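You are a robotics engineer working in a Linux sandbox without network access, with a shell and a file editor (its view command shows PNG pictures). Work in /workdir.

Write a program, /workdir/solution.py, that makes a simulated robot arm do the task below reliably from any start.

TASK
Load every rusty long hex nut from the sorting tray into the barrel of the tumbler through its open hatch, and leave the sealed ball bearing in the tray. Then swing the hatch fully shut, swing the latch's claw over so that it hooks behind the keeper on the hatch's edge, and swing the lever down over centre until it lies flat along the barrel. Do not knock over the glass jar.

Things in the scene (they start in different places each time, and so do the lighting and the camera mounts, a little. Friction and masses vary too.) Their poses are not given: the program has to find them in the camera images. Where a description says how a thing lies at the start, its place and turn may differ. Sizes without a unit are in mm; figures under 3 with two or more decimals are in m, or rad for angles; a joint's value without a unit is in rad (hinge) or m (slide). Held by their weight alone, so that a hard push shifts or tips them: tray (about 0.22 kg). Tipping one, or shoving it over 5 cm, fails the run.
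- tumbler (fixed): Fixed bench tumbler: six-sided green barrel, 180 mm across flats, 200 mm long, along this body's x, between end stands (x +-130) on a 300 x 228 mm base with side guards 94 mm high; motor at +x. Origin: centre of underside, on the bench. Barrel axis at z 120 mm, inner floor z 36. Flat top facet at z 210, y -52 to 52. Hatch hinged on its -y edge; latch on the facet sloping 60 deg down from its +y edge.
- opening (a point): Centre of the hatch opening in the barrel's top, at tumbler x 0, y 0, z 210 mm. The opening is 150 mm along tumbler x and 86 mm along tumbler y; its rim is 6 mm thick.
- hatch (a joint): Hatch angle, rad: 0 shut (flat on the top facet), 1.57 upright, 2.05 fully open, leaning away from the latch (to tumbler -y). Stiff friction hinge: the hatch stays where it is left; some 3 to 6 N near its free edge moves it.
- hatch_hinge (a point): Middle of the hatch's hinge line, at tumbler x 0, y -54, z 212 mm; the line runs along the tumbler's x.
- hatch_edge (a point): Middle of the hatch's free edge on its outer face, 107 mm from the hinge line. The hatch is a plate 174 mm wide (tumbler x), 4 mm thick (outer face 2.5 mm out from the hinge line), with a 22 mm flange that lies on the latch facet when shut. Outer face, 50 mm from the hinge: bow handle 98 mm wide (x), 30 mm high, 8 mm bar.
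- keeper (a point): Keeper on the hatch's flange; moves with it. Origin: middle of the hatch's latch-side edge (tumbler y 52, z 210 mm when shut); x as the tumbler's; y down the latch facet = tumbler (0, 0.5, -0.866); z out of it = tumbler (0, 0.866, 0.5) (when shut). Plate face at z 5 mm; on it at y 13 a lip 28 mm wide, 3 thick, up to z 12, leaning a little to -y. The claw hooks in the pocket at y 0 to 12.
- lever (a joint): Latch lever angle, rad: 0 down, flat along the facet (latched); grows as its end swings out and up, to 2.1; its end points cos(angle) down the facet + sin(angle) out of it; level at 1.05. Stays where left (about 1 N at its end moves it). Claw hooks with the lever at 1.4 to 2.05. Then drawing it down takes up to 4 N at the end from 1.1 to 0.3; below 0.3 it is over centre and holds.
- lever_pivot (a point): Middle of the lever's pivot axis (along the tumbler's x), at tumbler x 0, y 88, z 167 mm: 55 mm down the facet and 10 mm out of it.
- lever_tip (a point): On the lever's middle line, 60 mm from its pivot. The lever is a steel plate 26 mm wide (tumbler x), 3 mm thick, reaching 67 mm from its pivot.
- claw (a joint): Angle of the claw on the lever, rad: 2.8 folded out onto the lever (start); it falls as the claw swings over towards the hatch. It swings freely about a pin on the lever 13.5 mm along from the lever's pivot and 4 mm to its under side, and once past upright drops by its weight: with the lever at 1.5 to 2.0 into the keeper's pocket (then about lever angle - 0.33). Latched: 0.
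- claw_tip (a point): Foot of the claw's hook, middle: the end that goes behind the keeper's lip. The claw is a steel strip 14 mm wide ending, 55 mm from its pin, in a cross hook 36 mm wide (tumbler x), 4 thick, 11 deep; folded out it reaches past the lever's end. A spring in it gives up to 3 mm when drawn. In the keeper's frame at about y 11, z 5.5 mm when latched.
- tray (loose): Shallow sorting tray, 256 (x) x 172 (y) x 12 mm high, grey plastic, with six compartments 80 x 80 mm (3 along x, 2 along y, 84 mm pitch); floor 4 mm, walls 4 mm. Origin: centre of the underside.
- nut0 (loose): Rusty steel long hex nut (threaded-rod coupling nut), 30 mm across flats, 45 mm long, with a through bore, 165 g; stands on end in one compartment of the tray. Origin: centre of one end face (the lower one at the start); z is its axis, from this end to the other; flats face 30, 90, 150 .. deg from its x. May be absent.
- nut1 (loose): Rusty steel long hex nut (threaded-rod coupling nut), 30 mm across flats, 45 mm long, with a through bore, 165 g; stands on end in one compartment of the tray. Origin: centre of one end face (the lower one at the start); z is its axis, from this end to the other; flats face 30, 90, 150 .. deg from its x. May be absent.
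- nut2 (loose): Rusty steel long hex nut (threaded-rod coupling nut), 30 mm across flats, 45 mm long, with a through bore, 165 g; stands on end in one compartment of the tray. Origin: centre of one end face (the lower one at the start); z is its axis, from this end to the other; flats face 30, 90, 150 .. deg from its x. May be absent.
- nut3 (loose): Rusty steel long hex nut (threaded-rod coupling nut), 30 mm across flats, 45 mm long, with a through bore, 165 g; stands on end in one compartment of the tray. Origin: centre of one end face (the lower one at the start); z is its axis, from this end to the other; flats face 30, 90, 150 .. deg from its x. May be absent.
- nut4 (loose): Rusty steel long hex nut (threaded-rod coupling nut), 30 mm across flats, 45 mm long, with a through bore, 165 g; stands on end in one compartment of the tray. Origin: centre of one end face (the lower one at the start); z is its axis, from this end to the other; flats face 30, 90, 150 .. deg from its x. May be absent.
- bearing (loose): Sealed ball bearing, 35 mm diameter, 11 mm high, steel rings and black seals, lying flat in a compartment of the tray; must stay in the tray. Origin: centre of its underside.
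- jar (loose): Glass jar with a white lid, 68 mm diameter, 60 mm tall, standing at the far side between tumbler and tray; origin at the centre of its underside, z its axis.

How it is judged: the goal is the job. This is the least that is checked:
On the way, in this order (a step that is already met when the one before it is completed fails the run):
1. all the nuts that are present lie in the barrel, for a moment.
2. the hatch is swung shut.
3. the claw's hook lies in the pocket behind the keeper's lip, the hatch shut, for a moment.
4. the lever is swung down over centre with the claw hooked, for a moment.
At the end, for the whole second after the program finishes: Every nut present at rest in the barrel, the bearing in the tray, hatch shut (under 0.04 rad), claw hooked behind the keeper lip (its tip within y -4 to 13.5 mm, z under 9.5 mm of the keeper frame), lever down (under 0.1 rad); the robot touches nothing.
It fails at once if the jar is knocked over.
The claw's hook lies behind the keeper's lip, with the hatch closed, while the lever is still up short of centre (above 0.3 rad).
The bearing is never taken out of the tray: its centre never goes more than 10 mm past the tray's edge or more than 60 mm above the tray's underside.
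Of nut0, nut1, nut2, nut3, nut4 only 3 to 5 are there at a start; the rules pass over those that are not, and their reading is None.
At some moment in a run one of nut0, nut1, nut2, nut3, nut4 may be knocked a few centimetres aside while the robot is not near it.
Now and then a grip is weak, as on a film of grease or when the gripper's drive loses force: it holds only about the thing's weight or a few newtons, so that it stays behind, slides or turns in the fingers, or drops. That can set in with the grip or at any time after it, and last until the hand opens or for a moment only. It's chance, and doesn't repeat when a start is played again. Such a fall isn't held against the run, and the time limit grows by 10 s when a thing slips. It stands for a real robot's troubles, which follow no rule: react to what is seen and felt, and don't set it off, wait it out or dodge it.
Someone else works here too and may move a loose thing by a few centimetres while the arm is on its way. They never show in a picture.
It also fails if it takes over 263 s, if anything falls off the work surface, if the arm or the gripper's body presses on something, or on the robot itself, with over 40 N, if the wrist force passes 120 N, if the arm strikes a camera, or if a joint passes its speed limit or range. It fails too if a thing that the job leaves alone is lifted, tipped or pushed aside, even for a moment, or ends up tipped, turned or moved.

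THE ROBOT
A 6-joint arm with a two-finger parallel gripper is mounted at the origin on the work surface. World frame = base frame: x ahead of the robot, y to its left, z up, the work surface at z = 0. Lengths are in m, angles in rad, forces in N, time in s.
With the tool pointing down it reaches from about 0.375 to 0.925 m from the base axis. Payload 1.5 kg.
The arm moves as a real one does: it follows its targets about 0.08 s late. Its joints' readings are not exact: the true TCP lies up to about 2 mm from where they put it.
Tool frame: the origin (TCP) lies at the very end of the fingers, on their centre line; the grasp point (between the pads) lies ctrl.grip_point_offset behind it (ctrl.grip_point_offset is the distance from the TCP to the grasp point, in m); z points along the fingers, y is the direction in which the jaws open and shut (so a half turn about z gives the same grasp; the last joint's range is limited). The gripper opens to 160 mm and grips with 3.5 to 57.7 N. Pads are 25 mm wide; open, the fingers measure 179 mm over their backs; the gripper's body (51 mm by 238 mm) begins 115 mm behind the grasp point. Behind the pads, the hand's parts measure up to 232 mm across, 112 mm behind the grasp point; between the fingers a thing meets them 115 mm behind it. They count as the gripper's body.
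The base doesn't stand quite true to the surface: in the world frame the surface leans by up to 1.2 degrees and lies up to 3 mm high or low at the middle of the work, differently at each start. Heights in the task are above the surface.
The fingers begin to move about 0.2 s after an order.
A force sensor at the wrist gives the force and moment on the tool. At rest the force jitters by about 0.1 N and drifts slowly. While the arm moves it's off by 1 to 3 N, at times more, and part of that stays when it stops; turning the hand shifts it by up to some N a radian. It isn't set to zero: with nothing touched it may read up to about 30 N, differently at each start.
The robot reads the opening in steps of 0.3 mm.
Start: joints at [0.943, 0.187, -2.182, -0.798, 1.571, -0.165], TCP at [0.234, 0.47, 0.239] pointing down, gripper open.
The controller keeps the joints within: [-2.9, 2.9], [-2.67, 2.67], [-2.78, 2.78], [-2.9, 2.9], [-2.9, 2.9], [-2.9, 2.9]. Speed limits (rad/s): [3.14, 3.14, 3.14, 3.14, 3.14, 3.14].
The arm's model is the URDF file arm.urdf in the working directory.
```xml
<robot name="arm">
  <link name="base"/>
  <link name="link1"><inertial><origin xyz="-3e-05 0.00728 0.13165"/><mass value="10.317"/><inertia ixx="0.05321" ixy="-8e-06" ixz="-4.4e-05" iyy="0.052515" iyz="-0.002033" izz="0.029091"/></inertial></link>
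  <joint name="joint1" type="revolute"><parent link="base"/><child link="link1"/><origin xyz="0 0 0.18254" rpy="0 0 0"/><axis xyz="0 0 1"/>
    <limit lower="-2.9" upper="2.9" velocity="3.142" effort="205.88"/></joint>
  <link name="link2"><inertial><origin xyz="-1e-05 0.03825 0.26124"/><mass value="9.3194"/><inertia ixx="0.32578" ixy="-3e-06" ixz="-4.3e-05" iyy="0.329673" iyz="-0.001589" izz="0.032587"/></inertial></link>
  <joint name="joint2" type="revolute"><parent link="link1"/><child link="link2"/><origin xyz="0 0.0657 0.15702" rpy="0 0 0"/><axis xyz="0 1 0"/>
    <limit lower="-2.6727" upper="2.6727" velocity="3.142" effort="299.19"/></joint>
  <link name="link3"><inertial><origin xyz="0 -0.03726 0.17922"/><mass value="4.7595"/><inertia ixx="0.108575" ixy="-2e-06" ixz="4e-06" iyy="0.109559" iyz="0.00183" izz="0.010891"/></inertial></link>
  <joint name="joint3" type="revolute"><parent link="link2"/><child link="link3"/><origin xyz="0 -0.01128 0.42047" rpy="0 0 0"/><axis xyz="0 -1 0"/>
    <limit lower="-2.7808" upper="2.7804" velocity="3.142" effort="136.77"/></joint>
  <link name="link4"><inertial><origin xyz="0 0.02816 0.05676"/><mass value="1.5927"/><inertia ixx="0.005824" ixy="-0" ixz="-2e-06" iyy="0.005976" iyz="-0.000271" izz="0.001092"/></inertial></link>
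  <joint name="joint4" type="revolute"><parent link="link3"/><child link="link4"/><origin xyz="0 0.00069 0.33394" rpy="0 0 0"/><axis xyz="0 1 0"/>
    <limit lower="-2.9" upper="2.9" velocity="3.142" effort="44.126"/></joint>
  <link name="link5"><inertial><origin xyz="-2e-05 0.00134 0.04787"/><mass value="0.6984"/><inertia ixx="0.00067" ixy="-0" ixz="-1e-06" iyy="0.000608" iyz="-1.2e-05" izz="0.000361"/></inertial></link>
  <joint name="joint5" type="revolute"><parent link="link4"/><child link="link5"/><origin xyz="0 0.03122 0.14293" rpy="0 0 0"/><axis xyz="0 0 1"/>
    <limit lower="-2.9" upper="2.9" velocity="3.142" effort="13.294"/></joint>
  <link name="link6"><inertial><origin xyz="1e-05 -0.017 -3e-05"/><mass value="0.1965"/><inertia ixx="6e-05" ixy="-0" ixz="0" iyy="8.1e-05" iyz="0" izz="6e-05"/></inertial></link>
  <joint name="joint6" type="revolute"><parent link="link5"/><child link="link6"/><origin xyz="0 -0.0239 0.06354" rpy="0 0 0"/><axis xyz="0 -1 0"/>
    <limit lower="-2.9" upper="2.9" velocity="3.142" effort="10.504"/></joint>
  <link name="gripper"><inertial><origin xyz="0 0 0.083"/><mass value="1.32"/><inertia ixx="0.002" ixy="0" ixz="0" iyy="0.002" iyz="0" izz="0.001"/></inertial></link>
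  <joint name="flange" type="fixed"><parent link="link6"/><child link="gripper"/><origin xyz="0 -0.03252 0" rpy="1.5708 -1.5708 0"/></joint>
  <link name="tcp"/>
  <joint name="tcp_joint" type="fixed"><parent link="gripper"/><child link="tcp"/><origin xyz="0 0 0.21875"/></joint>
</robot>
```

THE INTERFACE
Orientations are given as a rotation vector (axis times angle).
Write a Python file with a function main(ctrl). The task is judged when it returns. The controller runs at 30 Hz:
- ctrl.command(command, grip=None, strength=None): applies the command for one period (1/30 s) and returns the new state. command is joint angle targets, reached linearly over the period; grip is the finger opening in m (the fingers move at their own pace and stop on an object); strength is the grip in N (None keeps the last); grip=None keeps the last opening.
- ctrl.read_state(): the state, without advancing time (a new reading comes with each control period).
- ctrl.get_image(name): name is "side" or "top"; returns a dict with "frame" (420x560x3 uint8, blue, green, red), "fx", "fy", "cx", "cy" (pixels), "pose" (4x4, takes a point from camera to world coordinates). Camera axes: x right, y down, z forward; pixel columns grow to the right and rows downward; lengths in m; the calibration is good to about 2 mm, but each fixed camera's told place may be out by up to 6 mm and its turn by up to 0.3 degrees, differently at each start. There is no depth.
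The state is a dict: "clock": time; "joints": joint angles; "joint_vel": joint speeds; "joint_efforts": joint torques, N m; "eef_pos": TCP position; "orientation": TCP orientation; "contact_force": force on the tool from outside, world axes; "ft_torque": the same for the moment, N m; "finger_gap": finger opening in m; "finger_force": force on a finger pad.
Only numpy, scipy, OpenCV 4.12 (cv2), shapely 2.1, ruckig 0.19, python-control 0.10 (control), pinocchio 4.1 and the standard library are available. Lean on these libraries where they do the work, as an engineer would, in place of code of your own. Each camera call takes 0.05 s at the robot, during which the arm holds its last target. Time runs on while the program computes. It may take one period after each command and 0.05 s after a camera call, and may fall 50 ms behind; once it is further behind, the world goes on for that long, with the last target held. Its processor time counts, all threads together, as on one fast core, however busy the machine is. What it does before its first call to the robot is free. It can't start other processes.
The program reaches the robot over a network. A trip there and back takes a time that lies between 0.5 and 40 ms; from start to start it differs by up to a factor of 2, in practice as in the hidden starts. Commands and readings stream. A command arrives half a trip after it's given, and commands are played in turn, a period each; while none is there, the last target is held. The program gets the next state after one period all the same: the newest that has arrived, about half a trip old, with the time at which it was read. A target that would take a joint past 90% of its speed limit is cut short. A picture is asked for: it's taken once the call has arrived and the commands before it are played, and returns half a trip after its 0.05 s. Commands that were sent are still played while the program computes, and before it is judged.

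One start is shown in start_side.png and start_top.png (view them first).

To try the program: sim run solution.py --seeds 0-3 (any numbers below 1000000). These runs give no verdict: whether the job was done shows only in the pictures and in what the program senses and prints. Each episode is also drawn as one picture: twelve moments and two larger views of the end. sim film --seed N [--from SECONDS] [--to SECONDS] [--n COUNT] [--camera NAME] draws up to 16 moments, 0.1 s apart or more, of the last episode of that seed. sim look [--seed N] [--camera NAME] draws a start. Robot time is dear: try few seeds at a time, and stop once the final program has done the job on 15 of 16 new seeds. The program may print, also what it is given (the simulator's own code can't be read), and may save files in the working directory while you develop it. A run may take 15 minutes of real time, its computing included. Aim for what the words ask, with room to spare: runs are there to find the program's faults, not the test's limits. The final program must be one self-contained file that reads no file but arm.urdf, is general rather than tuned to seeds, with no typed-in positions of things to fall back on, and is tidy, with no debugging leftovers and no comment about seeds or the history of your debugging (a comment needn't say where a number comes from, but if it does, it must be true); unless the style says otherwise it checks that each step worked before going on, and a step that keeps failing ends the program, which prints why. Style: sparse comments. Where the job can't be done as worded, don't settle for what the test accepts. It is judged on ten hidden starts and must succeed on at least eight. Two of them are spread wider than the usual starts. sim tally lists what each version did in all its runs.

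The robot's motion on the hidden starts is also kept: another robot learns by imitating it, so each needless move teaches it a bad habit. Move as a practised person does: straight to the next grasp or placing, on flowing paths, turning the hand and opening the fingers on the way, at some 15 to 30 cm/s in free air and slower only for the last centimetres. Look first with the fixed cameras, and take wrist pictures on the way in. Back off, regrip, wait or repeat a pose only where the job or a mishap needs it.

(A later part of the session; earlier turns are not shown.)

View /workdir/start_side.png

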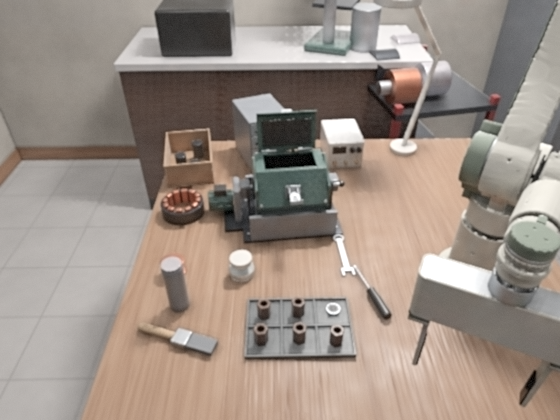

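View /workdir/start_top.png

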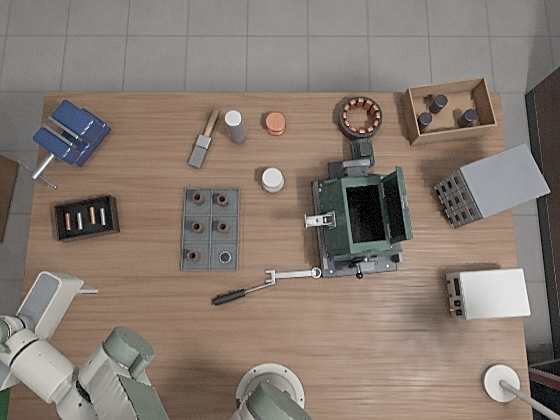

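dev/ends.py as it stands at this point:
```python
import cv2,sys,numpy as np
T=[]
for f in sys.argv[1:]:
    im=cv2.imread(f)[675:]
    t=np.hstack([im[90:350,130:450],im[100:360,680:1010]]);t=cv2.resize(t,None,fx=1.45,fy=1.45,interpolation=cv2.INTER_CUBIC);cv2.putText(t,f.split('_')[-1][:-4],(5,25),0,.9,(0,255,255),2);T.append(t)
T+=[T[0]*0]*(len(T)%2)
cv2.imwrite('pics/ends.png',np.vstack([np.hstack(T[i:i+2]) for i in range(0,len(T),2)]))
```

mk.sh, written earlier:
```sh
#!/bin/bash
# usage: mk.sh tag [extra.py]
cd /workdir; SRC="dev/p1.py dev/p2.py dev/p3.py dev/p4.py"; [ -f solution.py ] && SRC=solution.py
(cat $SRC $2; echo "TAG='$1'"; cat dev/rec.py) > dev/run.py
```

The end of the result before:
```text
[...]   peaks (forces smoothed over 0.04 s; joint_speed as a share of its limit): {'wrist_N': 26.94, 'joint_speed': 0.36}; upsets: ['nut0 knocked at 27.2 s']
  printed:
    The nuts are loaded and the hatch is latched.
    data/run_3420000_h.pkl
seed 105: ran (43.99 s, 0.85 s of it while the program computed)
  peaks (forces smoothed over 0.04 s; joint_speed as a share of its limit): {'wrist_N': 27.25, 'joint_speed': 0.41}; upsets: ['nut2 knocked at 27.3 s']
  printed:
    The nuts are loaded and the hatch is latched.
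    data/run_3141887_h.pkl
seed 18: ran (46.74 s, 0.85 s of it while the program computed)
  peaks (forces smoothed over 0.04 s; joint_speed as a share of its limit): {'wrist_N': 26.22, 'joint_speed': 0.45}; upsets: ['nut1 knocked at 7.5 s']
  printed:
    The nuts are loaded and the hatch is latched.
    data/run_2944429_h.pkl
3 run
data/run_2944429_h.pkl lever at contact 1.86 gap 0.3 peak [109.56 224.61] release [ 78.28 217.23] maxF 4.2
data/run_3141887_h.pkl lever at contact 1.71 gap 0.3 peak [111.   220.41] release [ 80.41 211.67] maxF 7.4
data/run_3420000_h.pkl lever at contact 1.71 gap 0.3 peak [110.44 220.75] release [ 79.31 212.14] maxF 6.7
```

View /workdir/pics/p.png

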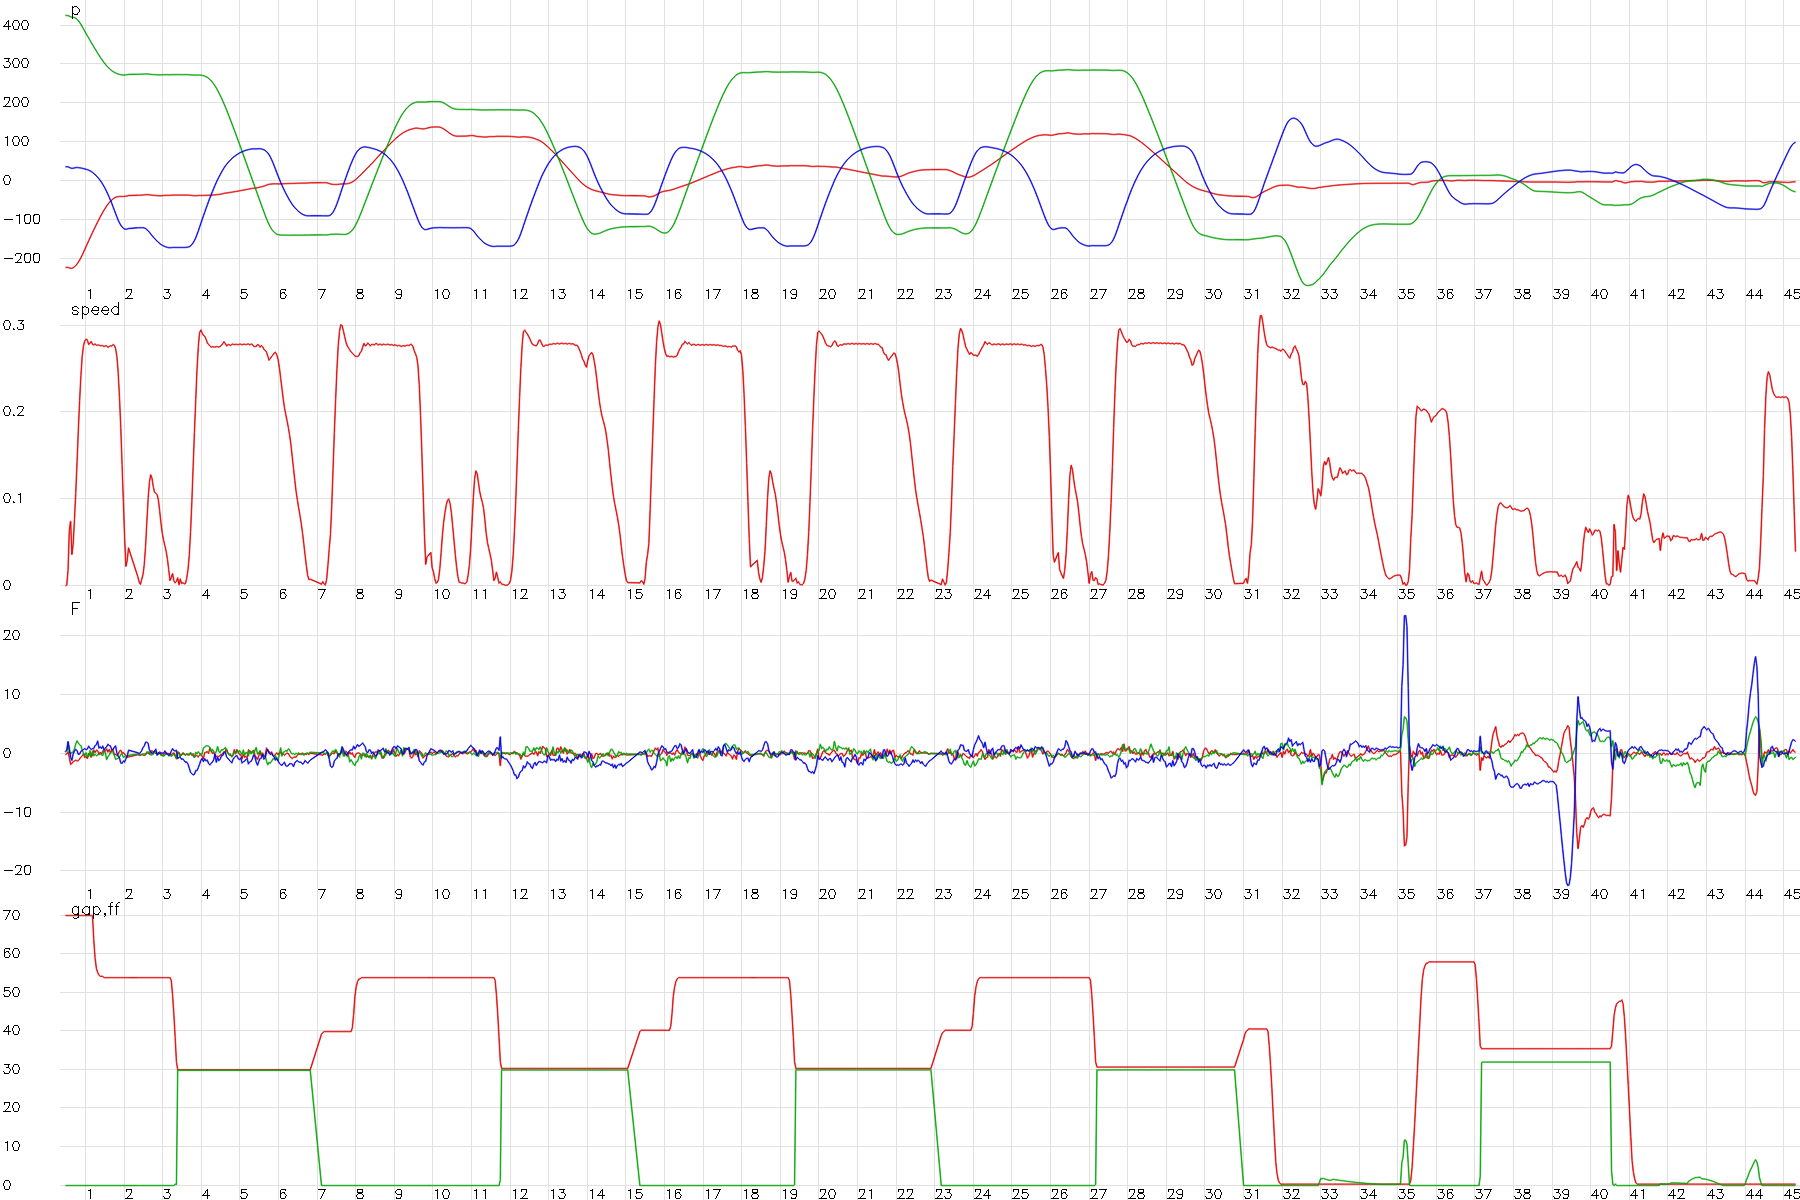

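```bash
cd /workdir; md5sum solution.py; sim run solution.py --seeds 200-207 | tee dev/b1.txt | grep -v "drawn\|printed:"; python dev/ends.py $(grep -o "/workdir/pics/.*png" dev/b1.txt)
```

View /workdir/pics/ends.png

```text
052bf901085f04f1e144842eb3207c18  solution.py
seed 200: ran (39.19 s, 1.07 s of it while the program computed)
  peaks (forces smoothed over 0.04 s; joint_speed as a share of its limit): {'wrist_N': 26.41, 'joint_speed': 0.32}
    The nuts are loaded and the hatch is latched.
seed 201: ran (38.34 s, 0.98 s of it while the program computed)
  peaks (forces smoothed over 0.04 s; joint_speed as a share of its limit): {'wrist_N': 25.63, 'joint_speed': 0.35}; upsets: ['nut3 knocked at 10.1 s']
    The nuts are loaded and the hatch is latched.
seed 202: ran (49.29 s, 1.06 s of it while the program computed)
  peaks (forces smoothed over 0.04 s; joint_speed as a share of its limit): {'wrist_N': 26.1, 'joint_speed': 0.34}; upsets: ['nut0 knocked at 31.5 s']
    The nuts are loaded and the hatch is latched.
seed 203: ran (52.54 s, 1.12 s of it while the program computed)
  peaks (forces smoothed over 0.04 s; joint_speed as a share of its limit): {'wrist_N': 27.8, 'joint_speed': 0.46}; upsets: ['nut4 knocked at 13.7 s']
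    The nuts are loaded and the hatch is latched.
seed 204: ran (46.03 s, 0.64 s of it while the program computed)
  peaks (forces smoothed over 0.04 s; joint_speed as a share of its limit): {'wrist_N': 25.23, 'joint_speed': 0.37}; upsets: ['nut0 knocked at 23.5 s']
    The nuts are loaded and the hatch is latched.
seed 205: ran (55.28 s, 0.73 s of it while the program computed)
  peaks (forces smoothed over 0.04 s; joint_speed as a share of its limit): {'wrist_N': 23.16, 'joint_speed': 0.39}; upsets: ['nut0 knocked at 12.6 s']
    The nuts are loaded and the hatch is latched.
seed 206: ran (54.97 s, 0.9 s of it while the program computed)
  peaks (forces smoothed over 0.04 s; joint_speed as a share of its limit): {'wrist_N': 26.22, 'joint_speed': 0.4}
    A nut slipped from the fingers.
    A nut slipped from the fingers.
    The nuts are loaded and the hatch is latched.
seed 207: ran (46.83 s, 1.01 s of it while the program computed)
  peaks (forces smoothed over 0.04 s; joint_speed as a share of its limit): {'wrist_N': 29.43, 'joint_speed': 0.38}; upsets: ['nut3 knocked at 44.8 s']
    The nuts are loaded and the hatch is latched.
8 run
```

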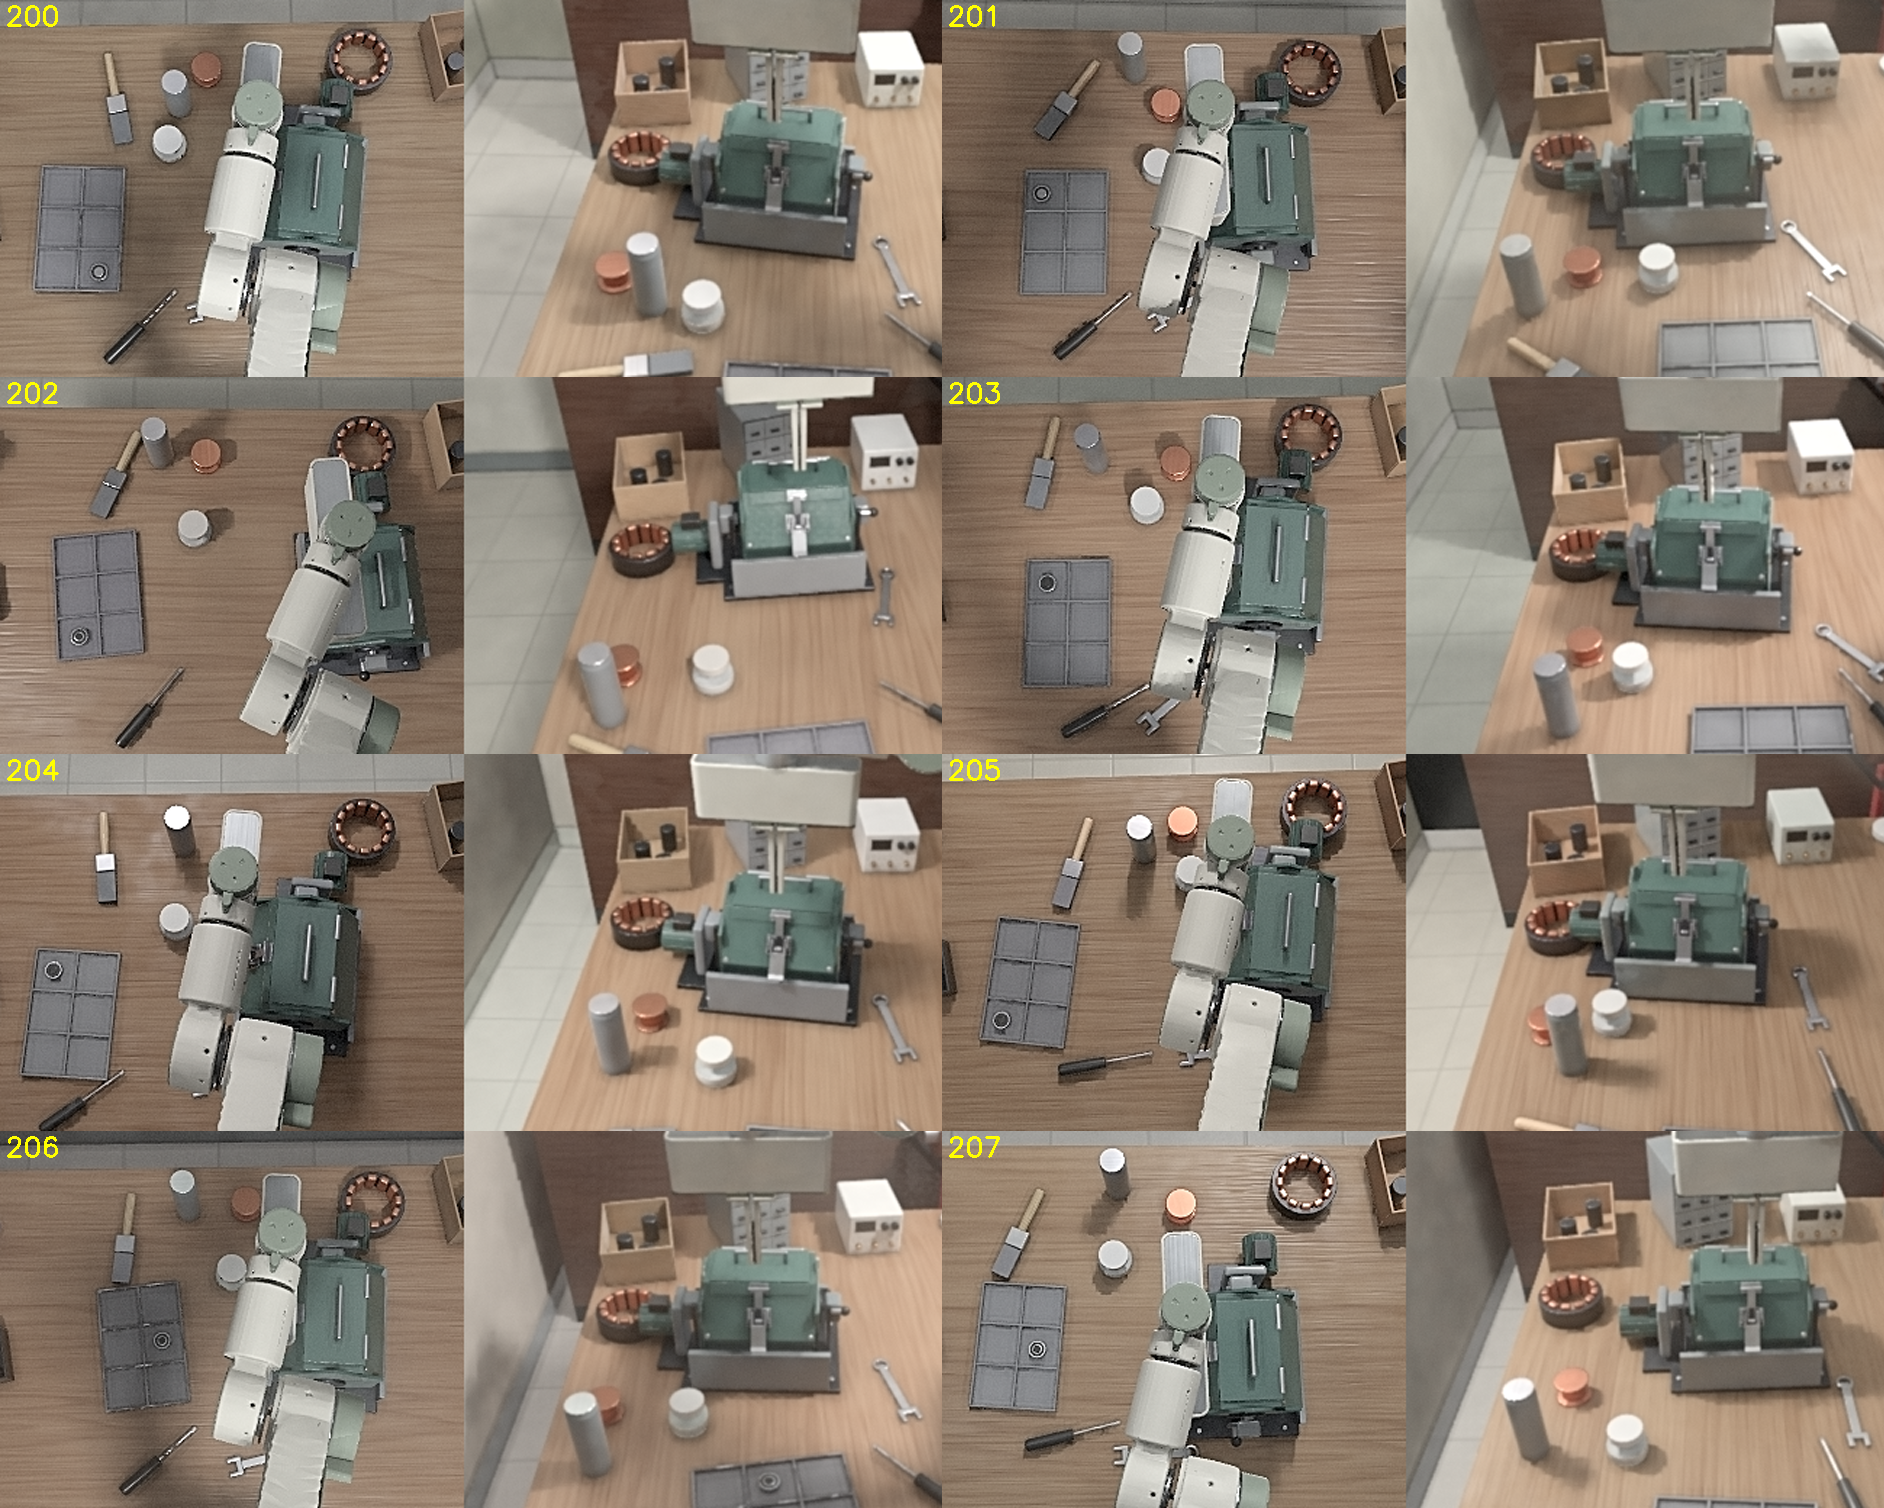

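```bash
cd /workdir; sim run solution.py --seeds 208-215 | tee dev/b2.txt | grep -v "drawn\|printed:"; python dev/ends.py $(grep -o "/workdir/pics/.*png" dev/b2.txt)
```

View /workdir/pics/ends.png

```text
seed 208: ran (38.63 s, 0.82 s of it while the program computed)
  peaks (forces smoothed over 0.04 s; joint_speed as a share of its limit): {'wrist_N': 22.49, 'joint_speed': 0.34}; upsets: ['nut0 knocked at 31.1 s']
    The nuts are loaded and the hatch is latched.
seed 209: ran (59.4 s, 0.99 s of it while the program computed)
  peaks (forces smoothed over 0.04 s; joint_speed as a share of its limit): {'wrist_N': 26.52, 'joint_speed': 0.36}
    A nut slipped from the fingers.
    The nuts are loaded and the hatch is latched.
seed 210: ran (52.13 s, 0.78 s of it while the program computed)
  peaks (forces smoothed over 0.04 s; joint_speed as a share of its limit): {'wrist_N': 25.71, 'joint_speed': 0.34}; upsets: ['nut1 knocked at 39.6 s']
    The nuts are loaded and the hatch is latched.
seed 211: ran (58.4 s, 0.99 s of it while the program computed)
  peaks (forces smoothed over 0.04 s; joint_speed as a share of its limit): {'wrist_N': 28.01, 'joint_speed': 0.43}; upsets: ['nut4 knocked at 28.8 s']
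    A nut slipped from the fingers.
    The nuts are loaded and the hatch is latched.
seed 212: ran (54.42 s, 0.77 s of it while the program computed)
  peaks (forces smoothed over 0.04 s; joint_speed as a share of its limit): {'wrist_N': 23.09, 'joint_speed': 0.32}
    The nuts are loaded and the hatch is latched.
seed 213: ran (52.47 s, 0.68 s of it while the program computed)
  peaks (forces smoothed over 0.04 s; joint_speed as a share of its limit): {'wrist_N': 26.76, 'joint_speed': 0.35}
    The nuts are loaded and the hatch is latched.
seed 214: ran (38.83 s, 0.69 s of it while the program computed)
  peaks (forces smoothed over 0.04 s; joint_speed as a share of its limit): {'wrist_N': 24.8, 'joint_speed': 0.41}; upsets: ['nut3 knocked at 24.1 s']
    The nuts are loaded and the hatch is latched.
seed 215: ran (38.08 s, 0.73 s of it while the program computed)
  peaks (forces smoothed over 0.04 s; joint_speed as a share of its limit): {'wrist_N': 25.64, 'joint_speed': 0.44}
    The nuts are loaded and the hatch is latched.
8 run
```

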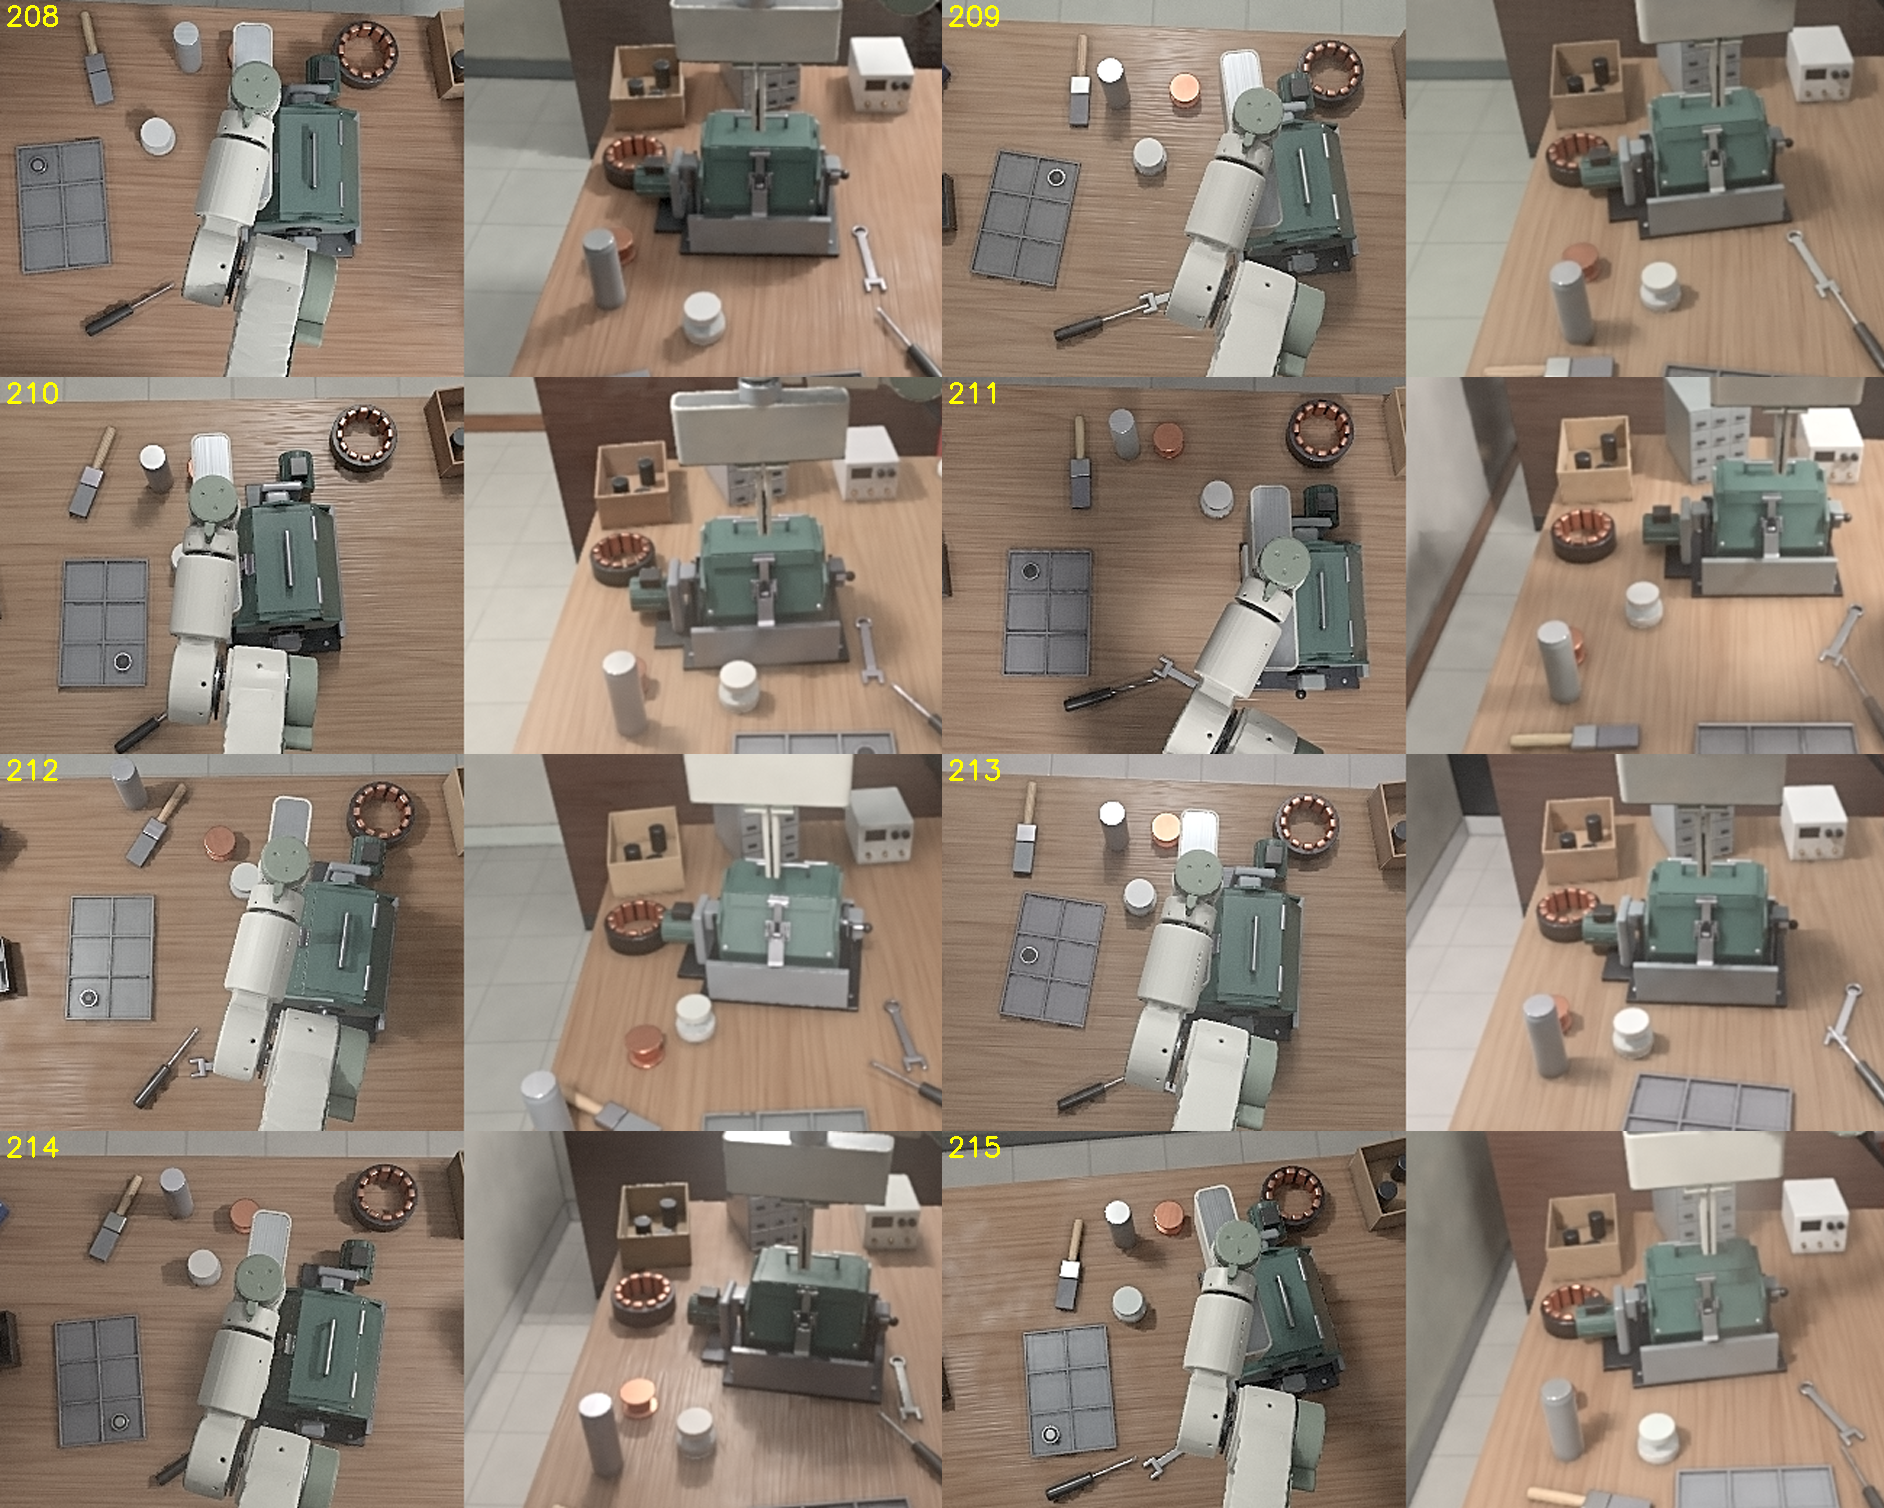

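```bash
cd /workdir && md5sum solution.py && wc -l solution.py && sim tally 2>&1 | tail -40
```

```text
052bf901085f04f1e144842eb3207c18  solution.py
1095 solution.py
versions 1-2: 6 runs
version 3, dev/cap.py: 20 runs, on seeds 4-23; peak wrist force 0 N, highest fall 0 mm, largest shift of a thing to be left alone 0 mm
version 4, dev/run.py: 1 runs, on seeds 1; peak wrist force 32 N, highest fall 38 mm, largest shift of a thing to be left alone 0 mm
version 5, dev/run.py: 3 runs, on seeds 3-5; peak wrist force 33 N, highest fall 37 mm, largest shift of a thing to be left alone 0 mm
version 6, dev/run.py: 2 runs, on seeds 6-7; peak wrist force 0 N, highest fall 0 mm, largest shift of a thing to be left alone 0 mm
version 7, dev/run.py: 1 runs, on seeds 6; peak wrist force 4 N, highest fall 131 mm, largest shift of a thing to be left alone 156 mm
version 8, dev/run.py: 3 runs, on seeds 2,8-9; peak wrist force 58 N, highest fall 137 mm, largest shift of a thing to be left alone 8 mm
version 9, dev/run.py: 3 runs, on seeds 10-12; peak wrist force 27 N, highest fall 188 mm, largest shift of a thing to be left alone 49 mm
version 10, dev/run.py: 4 runs, on seeds 13-16; peak wrist force 27 N, highest fall 38 mm, largest shift of a thing to be left alone 0 mm
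version 11, dev/run.py: 3 runs, on seeds 4,16-17; peak wrist force 26 N, highest fall 42 mm, largest shift of a thing to be left alone 0 mm
version 12, solution.py: 6 runs, on seeds 100-105; peak wrist force 35 N, highest fall 41 mm, largest shift of a thing to be left alone 0 mm
version 13, dev/run.py: 3 runs, on seeds 18,104-105; peak wrist force 27 N, highest fall 37 mm, largest shift of a thing to be left alone 0 mm
version 14, solution.py as it stands: 16 runs, on seeds 200-215; peak wrist force 29 N, highest fall 43 mm, largest shift of a thing to be left alone 0 mm
```

```bash
cd /workdir && ls -t pics dev data | head -120; cat dev/run.py | head -90; for s in 10 11 12; do sim film --seed $s --n 12 --camera top; done
```

```text
pics:
ends.png
film_71_215.png
film_71_214.png
film_71_213.png
film_71_212.png
film_71_211.png
film_71_210.png
film_71_209.png
film_71_208.png
film_63_207.png
film_63_206.png
film_63_205.png
film_63_204.png
film_63_203.png
film_63_202.png
film_63_201.png
film_63_200.png
p.png
film_55_105.png
film_55_104.png
film_55_18.png
film_52_105.png
film_52_104.png
film_52_103.png
film_52_102.png
film_52_101.png
film_52_100.png
film_46_17.png
film_46_16.png
film_46_4.png
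film_43_16.png
film_43_15.png
film_43_14.png
film_43_13.png
n.png
p0.png
film_39_12.png
film_39_11.png
film_39_10.png
film_36_9.png
film_36_8.png
film_36_2.png
film_33_6.png
film_30_5.png
film_30_4.png
film_30_3.png
part_0_1.png
film_27_1.png
a.png
h1.png
h0.png
e1_3183477.png
e1_3140818.png
side.png
top.png
film_6_1.png
film_6_0.png
t.png
c3.png
c2.png
c1.png
c0.png
look_2.png
look_1.png

dev:
b2.txt
b1.txt
run.py
ends.py
t12.py
x.py
t11.py
t10.py
t9.py
t8.py
t7.py
ed.py
v6.py
v5.py
v4.py
touch.py
t6.py
lib.py
drop.py
v3.py
mk.sh
rec.py
p4.py
p2.py
p1.py
t5.py
t4.py
p3.py
cap.py
t3.py
t2.py
plot.py
v2.py
exp1.py
t1.py
v.py

data:
run_2944429_h.pkl
run_3420000_h.pkl
run_3141887_h.pkl
run_3111418_g.pkl
run_3129989_g.pkl
run_3282406_g.pkl
run_3111418_f.pkl
run_3149387_f.pkl
run_2987304_f.pkl
run_3460747_f.pkl
run_2981986_e.pkl
run_3513144_e.pkl
run_2926043_e.pkl
run_3373738_d.pkl
run_3245810_d.pkl
"""Loads the nuts into the tumbler, shuts its hatch and latches it.

Things are located by fitting their edges in both fixed cameras, which are corrected against
views of the hand. Each step is checked by finger gap, wrist force or a new picture.
"""
import collections
import functools
import itertools

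import cv2
import numpy as np
import pinocchio as pin
from scipy.ndimage import map_coordinates
from scipy.optimize import least_squares

cv2.setNumThreads(1)

MM = 1e-3
DT = 1 / 30
UP = np.array([0.0, 0.0, 1.0])
CAMERAS = ("top", "side")
COPPER_HUE = 0.08

# Boxes are (low corner, high corner) in their body's frame. HAND is the gripper's body as pictures show it.
HAND = np.array([[-25.2, -118.5, -219], [25.2, 118.5, -133]]) * MM
HAND_ROUNDING = 14 * MM
TRAY = np.array([[-128, -86, 0], [128, 86, 12]]) * MM
TRAY_FLOOR = 4 * MM
BASE = np.array([[-150, -114, 0], [150, 114, 10]]) * MM
OPENING = np.array([[-75, -43, 204], [75, 43, 210]]) * MM


class Failure(Exception):
    pass


def unit(angle):
    return np.stack([np.cos(angle), np.sin(angle)], -1)


def wrap(angle, period):
    return (angle + period / 2) % period - period / 2


def rot_z(angle):
    return pin.exp3(UP * angle)


def apply(pose, points):
    return np.asarray(points) @ pose.rotation.T + pose.translation


def sample(image, uv):
    return map_coordinates(image, uv.reshape(-1, 2).T[::-1], order=1, mode="nearest").reshape(uv.shape[:-1])


def box_outline(box, eye):
    """Edges of a box on its silhouette as seen from eye, as (start, end, axis)."""
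    seen = np.array([eye < box[0], eye > box[1]])
    for axis in range(3):
        j, k = (axis + 1) % 3, (axis + 2) % 3
        for a, b in itertools.product((0, 1), repeat=2):
            if seen[a, j] != seen[b, k]:
                ends = box.copy()
                ends[:, j], ends[:, k] = box[a, j], box[b, k]
                yield ends[0], ends[1], axis


class Picture:
    def __init__(self, name, shot, state):
        self.name, self.state, self.hidden = name, state, None
        self.told = pin.SE3(np.array(shot["pose"]))
        self.focal = np.array([shot["fx"], shot["fy"]])
        self.centre = np.array([shot["cx"], shot["cy"]])
        self.frame = shot["frame"].astype(np.float32)
        self.blue, green, red = cv2.split(self.frame)
        self.light = (self.blue + green + red) / 3
        self.warmth = (red - self.blue) / (self.light + 10)
        self.greenness = (green - red) / (self.light + 10)
        self.wood_warmth = np.percentile(self.warmth[::6, ::6], 80)

    @functools.cached_property
    def rust(self):
        """How much redder in hue than the wood each pixel is; nil on grey, and unmoved by shadows."""
        blue, green, red = cv2.split(cv2.log(cv2.GaussianBlur(self.frame, (3, 3), 0.8) + 10))
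        wood = self.warmth[::6, ::6] > 0.8 * self.wood_warmth
        ratio = float(np.median((red - green)[::6, ::6][wood]) / np.median((green - blue)[::6, ::6][wood]))
        hue = np.maximum(red - green - ratio * (green - blue), -0.03)
        around = cv2.resize(cv2.medianBlur(hue[5::10, 5::10].copy(), 5), hue.shape[::-1])
        return np.clip(hue - around, -0.01, COPPER_HUE) * np.clip((red - blue) * 8, 0, 1)
picture: /workdir/pics/part_1_10.png
picture: /workdir/pics/part_2_11.png
picture: /workdir/pics/part_3_12.png
```

View /workdir/pics/part_1_10.png

View /workdir/pics/part_2_11.png

View /workdir/pics/part_3_12.png

```bash
cd /workdir && cat dev/drop.py; cat dev/mk.sh; ls -la --time-style=full-iso dev/drop.py pics/film_3[369]_* pics/film_4[36]_*
```

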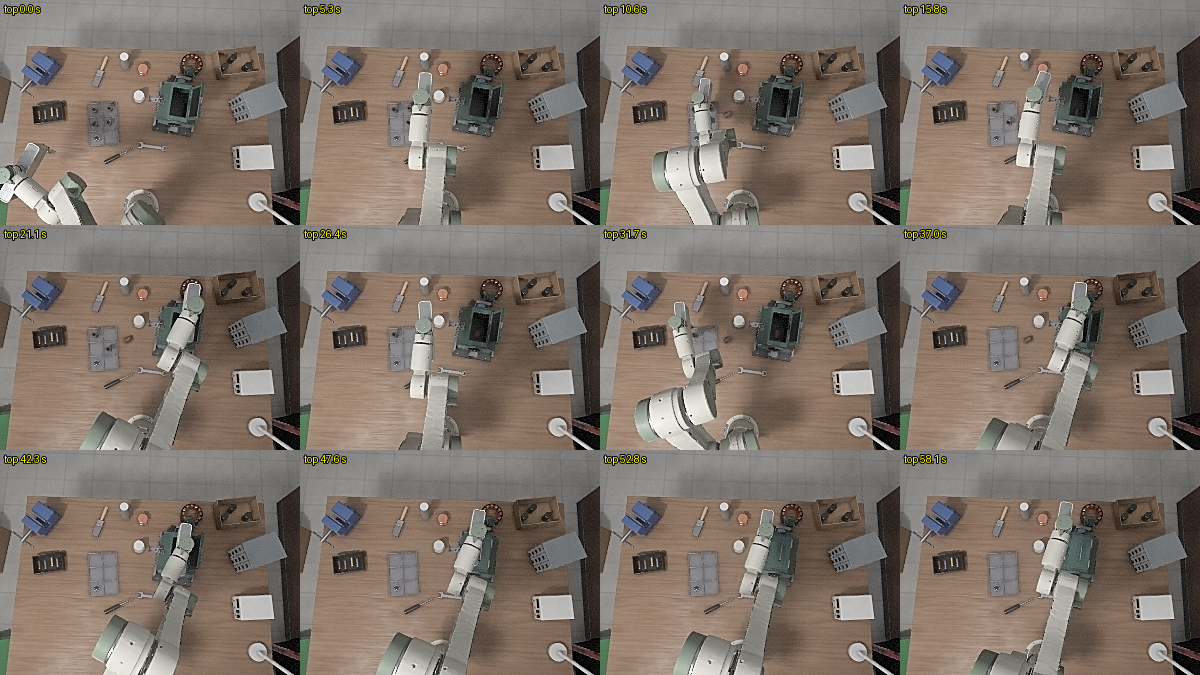

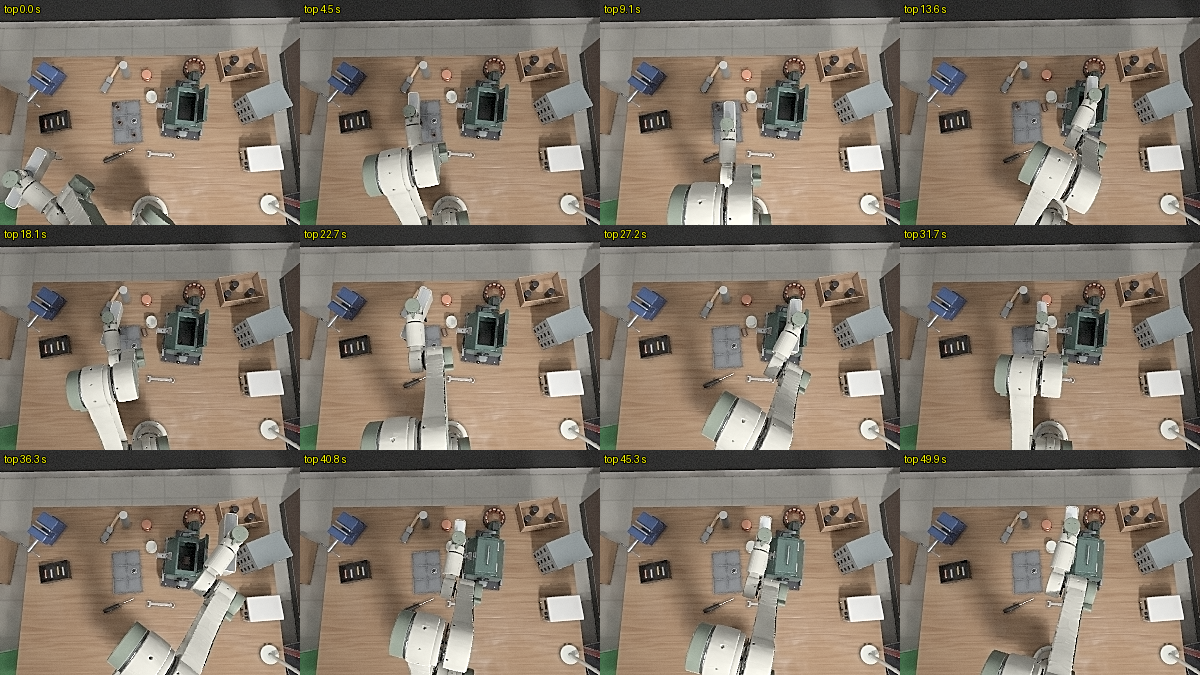

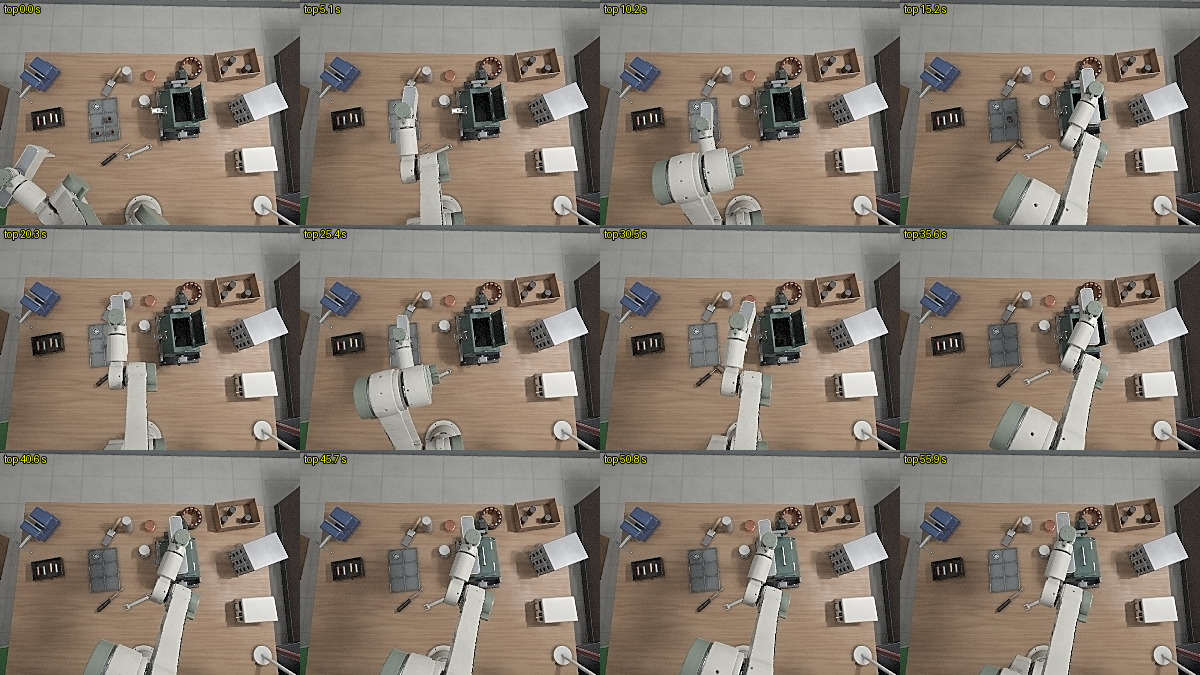

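```text


# dev only: the harness opens the fingers for a moment at chosen points of a carry
import random
_carry=Job.carry
PLAN=[]
def carry(self,spot):
    if not hasattr(self,'plan'): self.plan=list(DROPS)
    arm=self.arm;real=arm.ctrl.command
    if self.plan:
        when=self.plan.pop(0);left=[None]
        def cmd(q,grip=None,strength=None):
            l=self.local(arm.pose)
            if left[0] is None and when and (l[2]>when[1] if when[0]=='z' else l[1]<when[1]):
                left[0]=4;print('DROP',when,l.round(3))
            if left[0]: left[0]-=1;grip=arm.gap+.008 if left[0]==3 else cmd.g;cmd.g=grip
            return real(q,grip=grip,strength=strength)
        arm.ctrl.command=cmd
    try:return _carry(self,spot)
    finally:arm.ctrl.command=real
Job.carry=carry
#!/bin/bash
# usage: mk.sh tag [extra.py]
cd /workdir; SRC="dev/p1.py dev/p2.py dev/p3.py dev/p4.py"; [ -f solution.py ] && SRC=solution.py
(cat $SRC $2; echo "TAG='$1'"; cat dev/rec.py) > dev/run.py
-rw-r--r-- 1 agent agent     785 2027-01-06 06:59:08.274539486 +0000 dev/drop.py
-rw-r--r-- 1 agent agent 1855266 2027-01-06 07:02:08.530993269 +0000 pics/film_33_6.png
-rw-r--r-- 1 agent agent 1783519 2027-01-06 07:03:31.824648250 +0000 pics/film_36_2.png
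-rw-r--r-- 1 agent agent 1921233 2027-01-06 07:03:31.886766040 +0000 pics/film_36_8.png
-rw-r--r-- 1 agent agent 1842396 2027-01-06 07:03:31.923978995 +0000 pics/film_36_9.png
-rw-r--r-- 1 agent agent 1834642 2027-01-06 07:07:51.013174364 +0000 pics/film_39_10.png
-rw-r--r-- 1 agent agent 1868765 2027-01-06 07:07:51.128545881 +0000 pics/film_39_11.png
-rw-r--r-- 1 agent agent 1839643 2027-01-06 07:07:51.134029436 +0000 pics/film_39_12.png
-rw-r--r-- 1 agent agent 1843089 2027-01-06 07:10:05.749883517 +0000 pics/film_43_13.png
-rw-r--r-- 1 agent agent 1908169 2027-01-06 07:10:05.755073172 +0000 pics/film_43_14.png
-rw-r--r-- 1 agent agent 1880138 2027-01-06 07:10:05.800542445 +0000 pics/film_43_15.png
-rw-r--r-- 1 agent agent 1904665 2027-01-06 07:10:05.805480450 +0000 pics/film_43_16.png
-rw-r--r-- 1 agent agent 1889979 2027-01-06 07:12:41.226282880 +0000 pics/film_46_16.png
-rw-r--r-- 1 agent agent 1801043 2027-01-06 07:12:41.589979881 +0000 pics/film_46_17.png
-rw-r--r-- 1 agent agent 1836274 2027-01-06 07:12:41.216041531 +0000 pics/film_46_4.png
```

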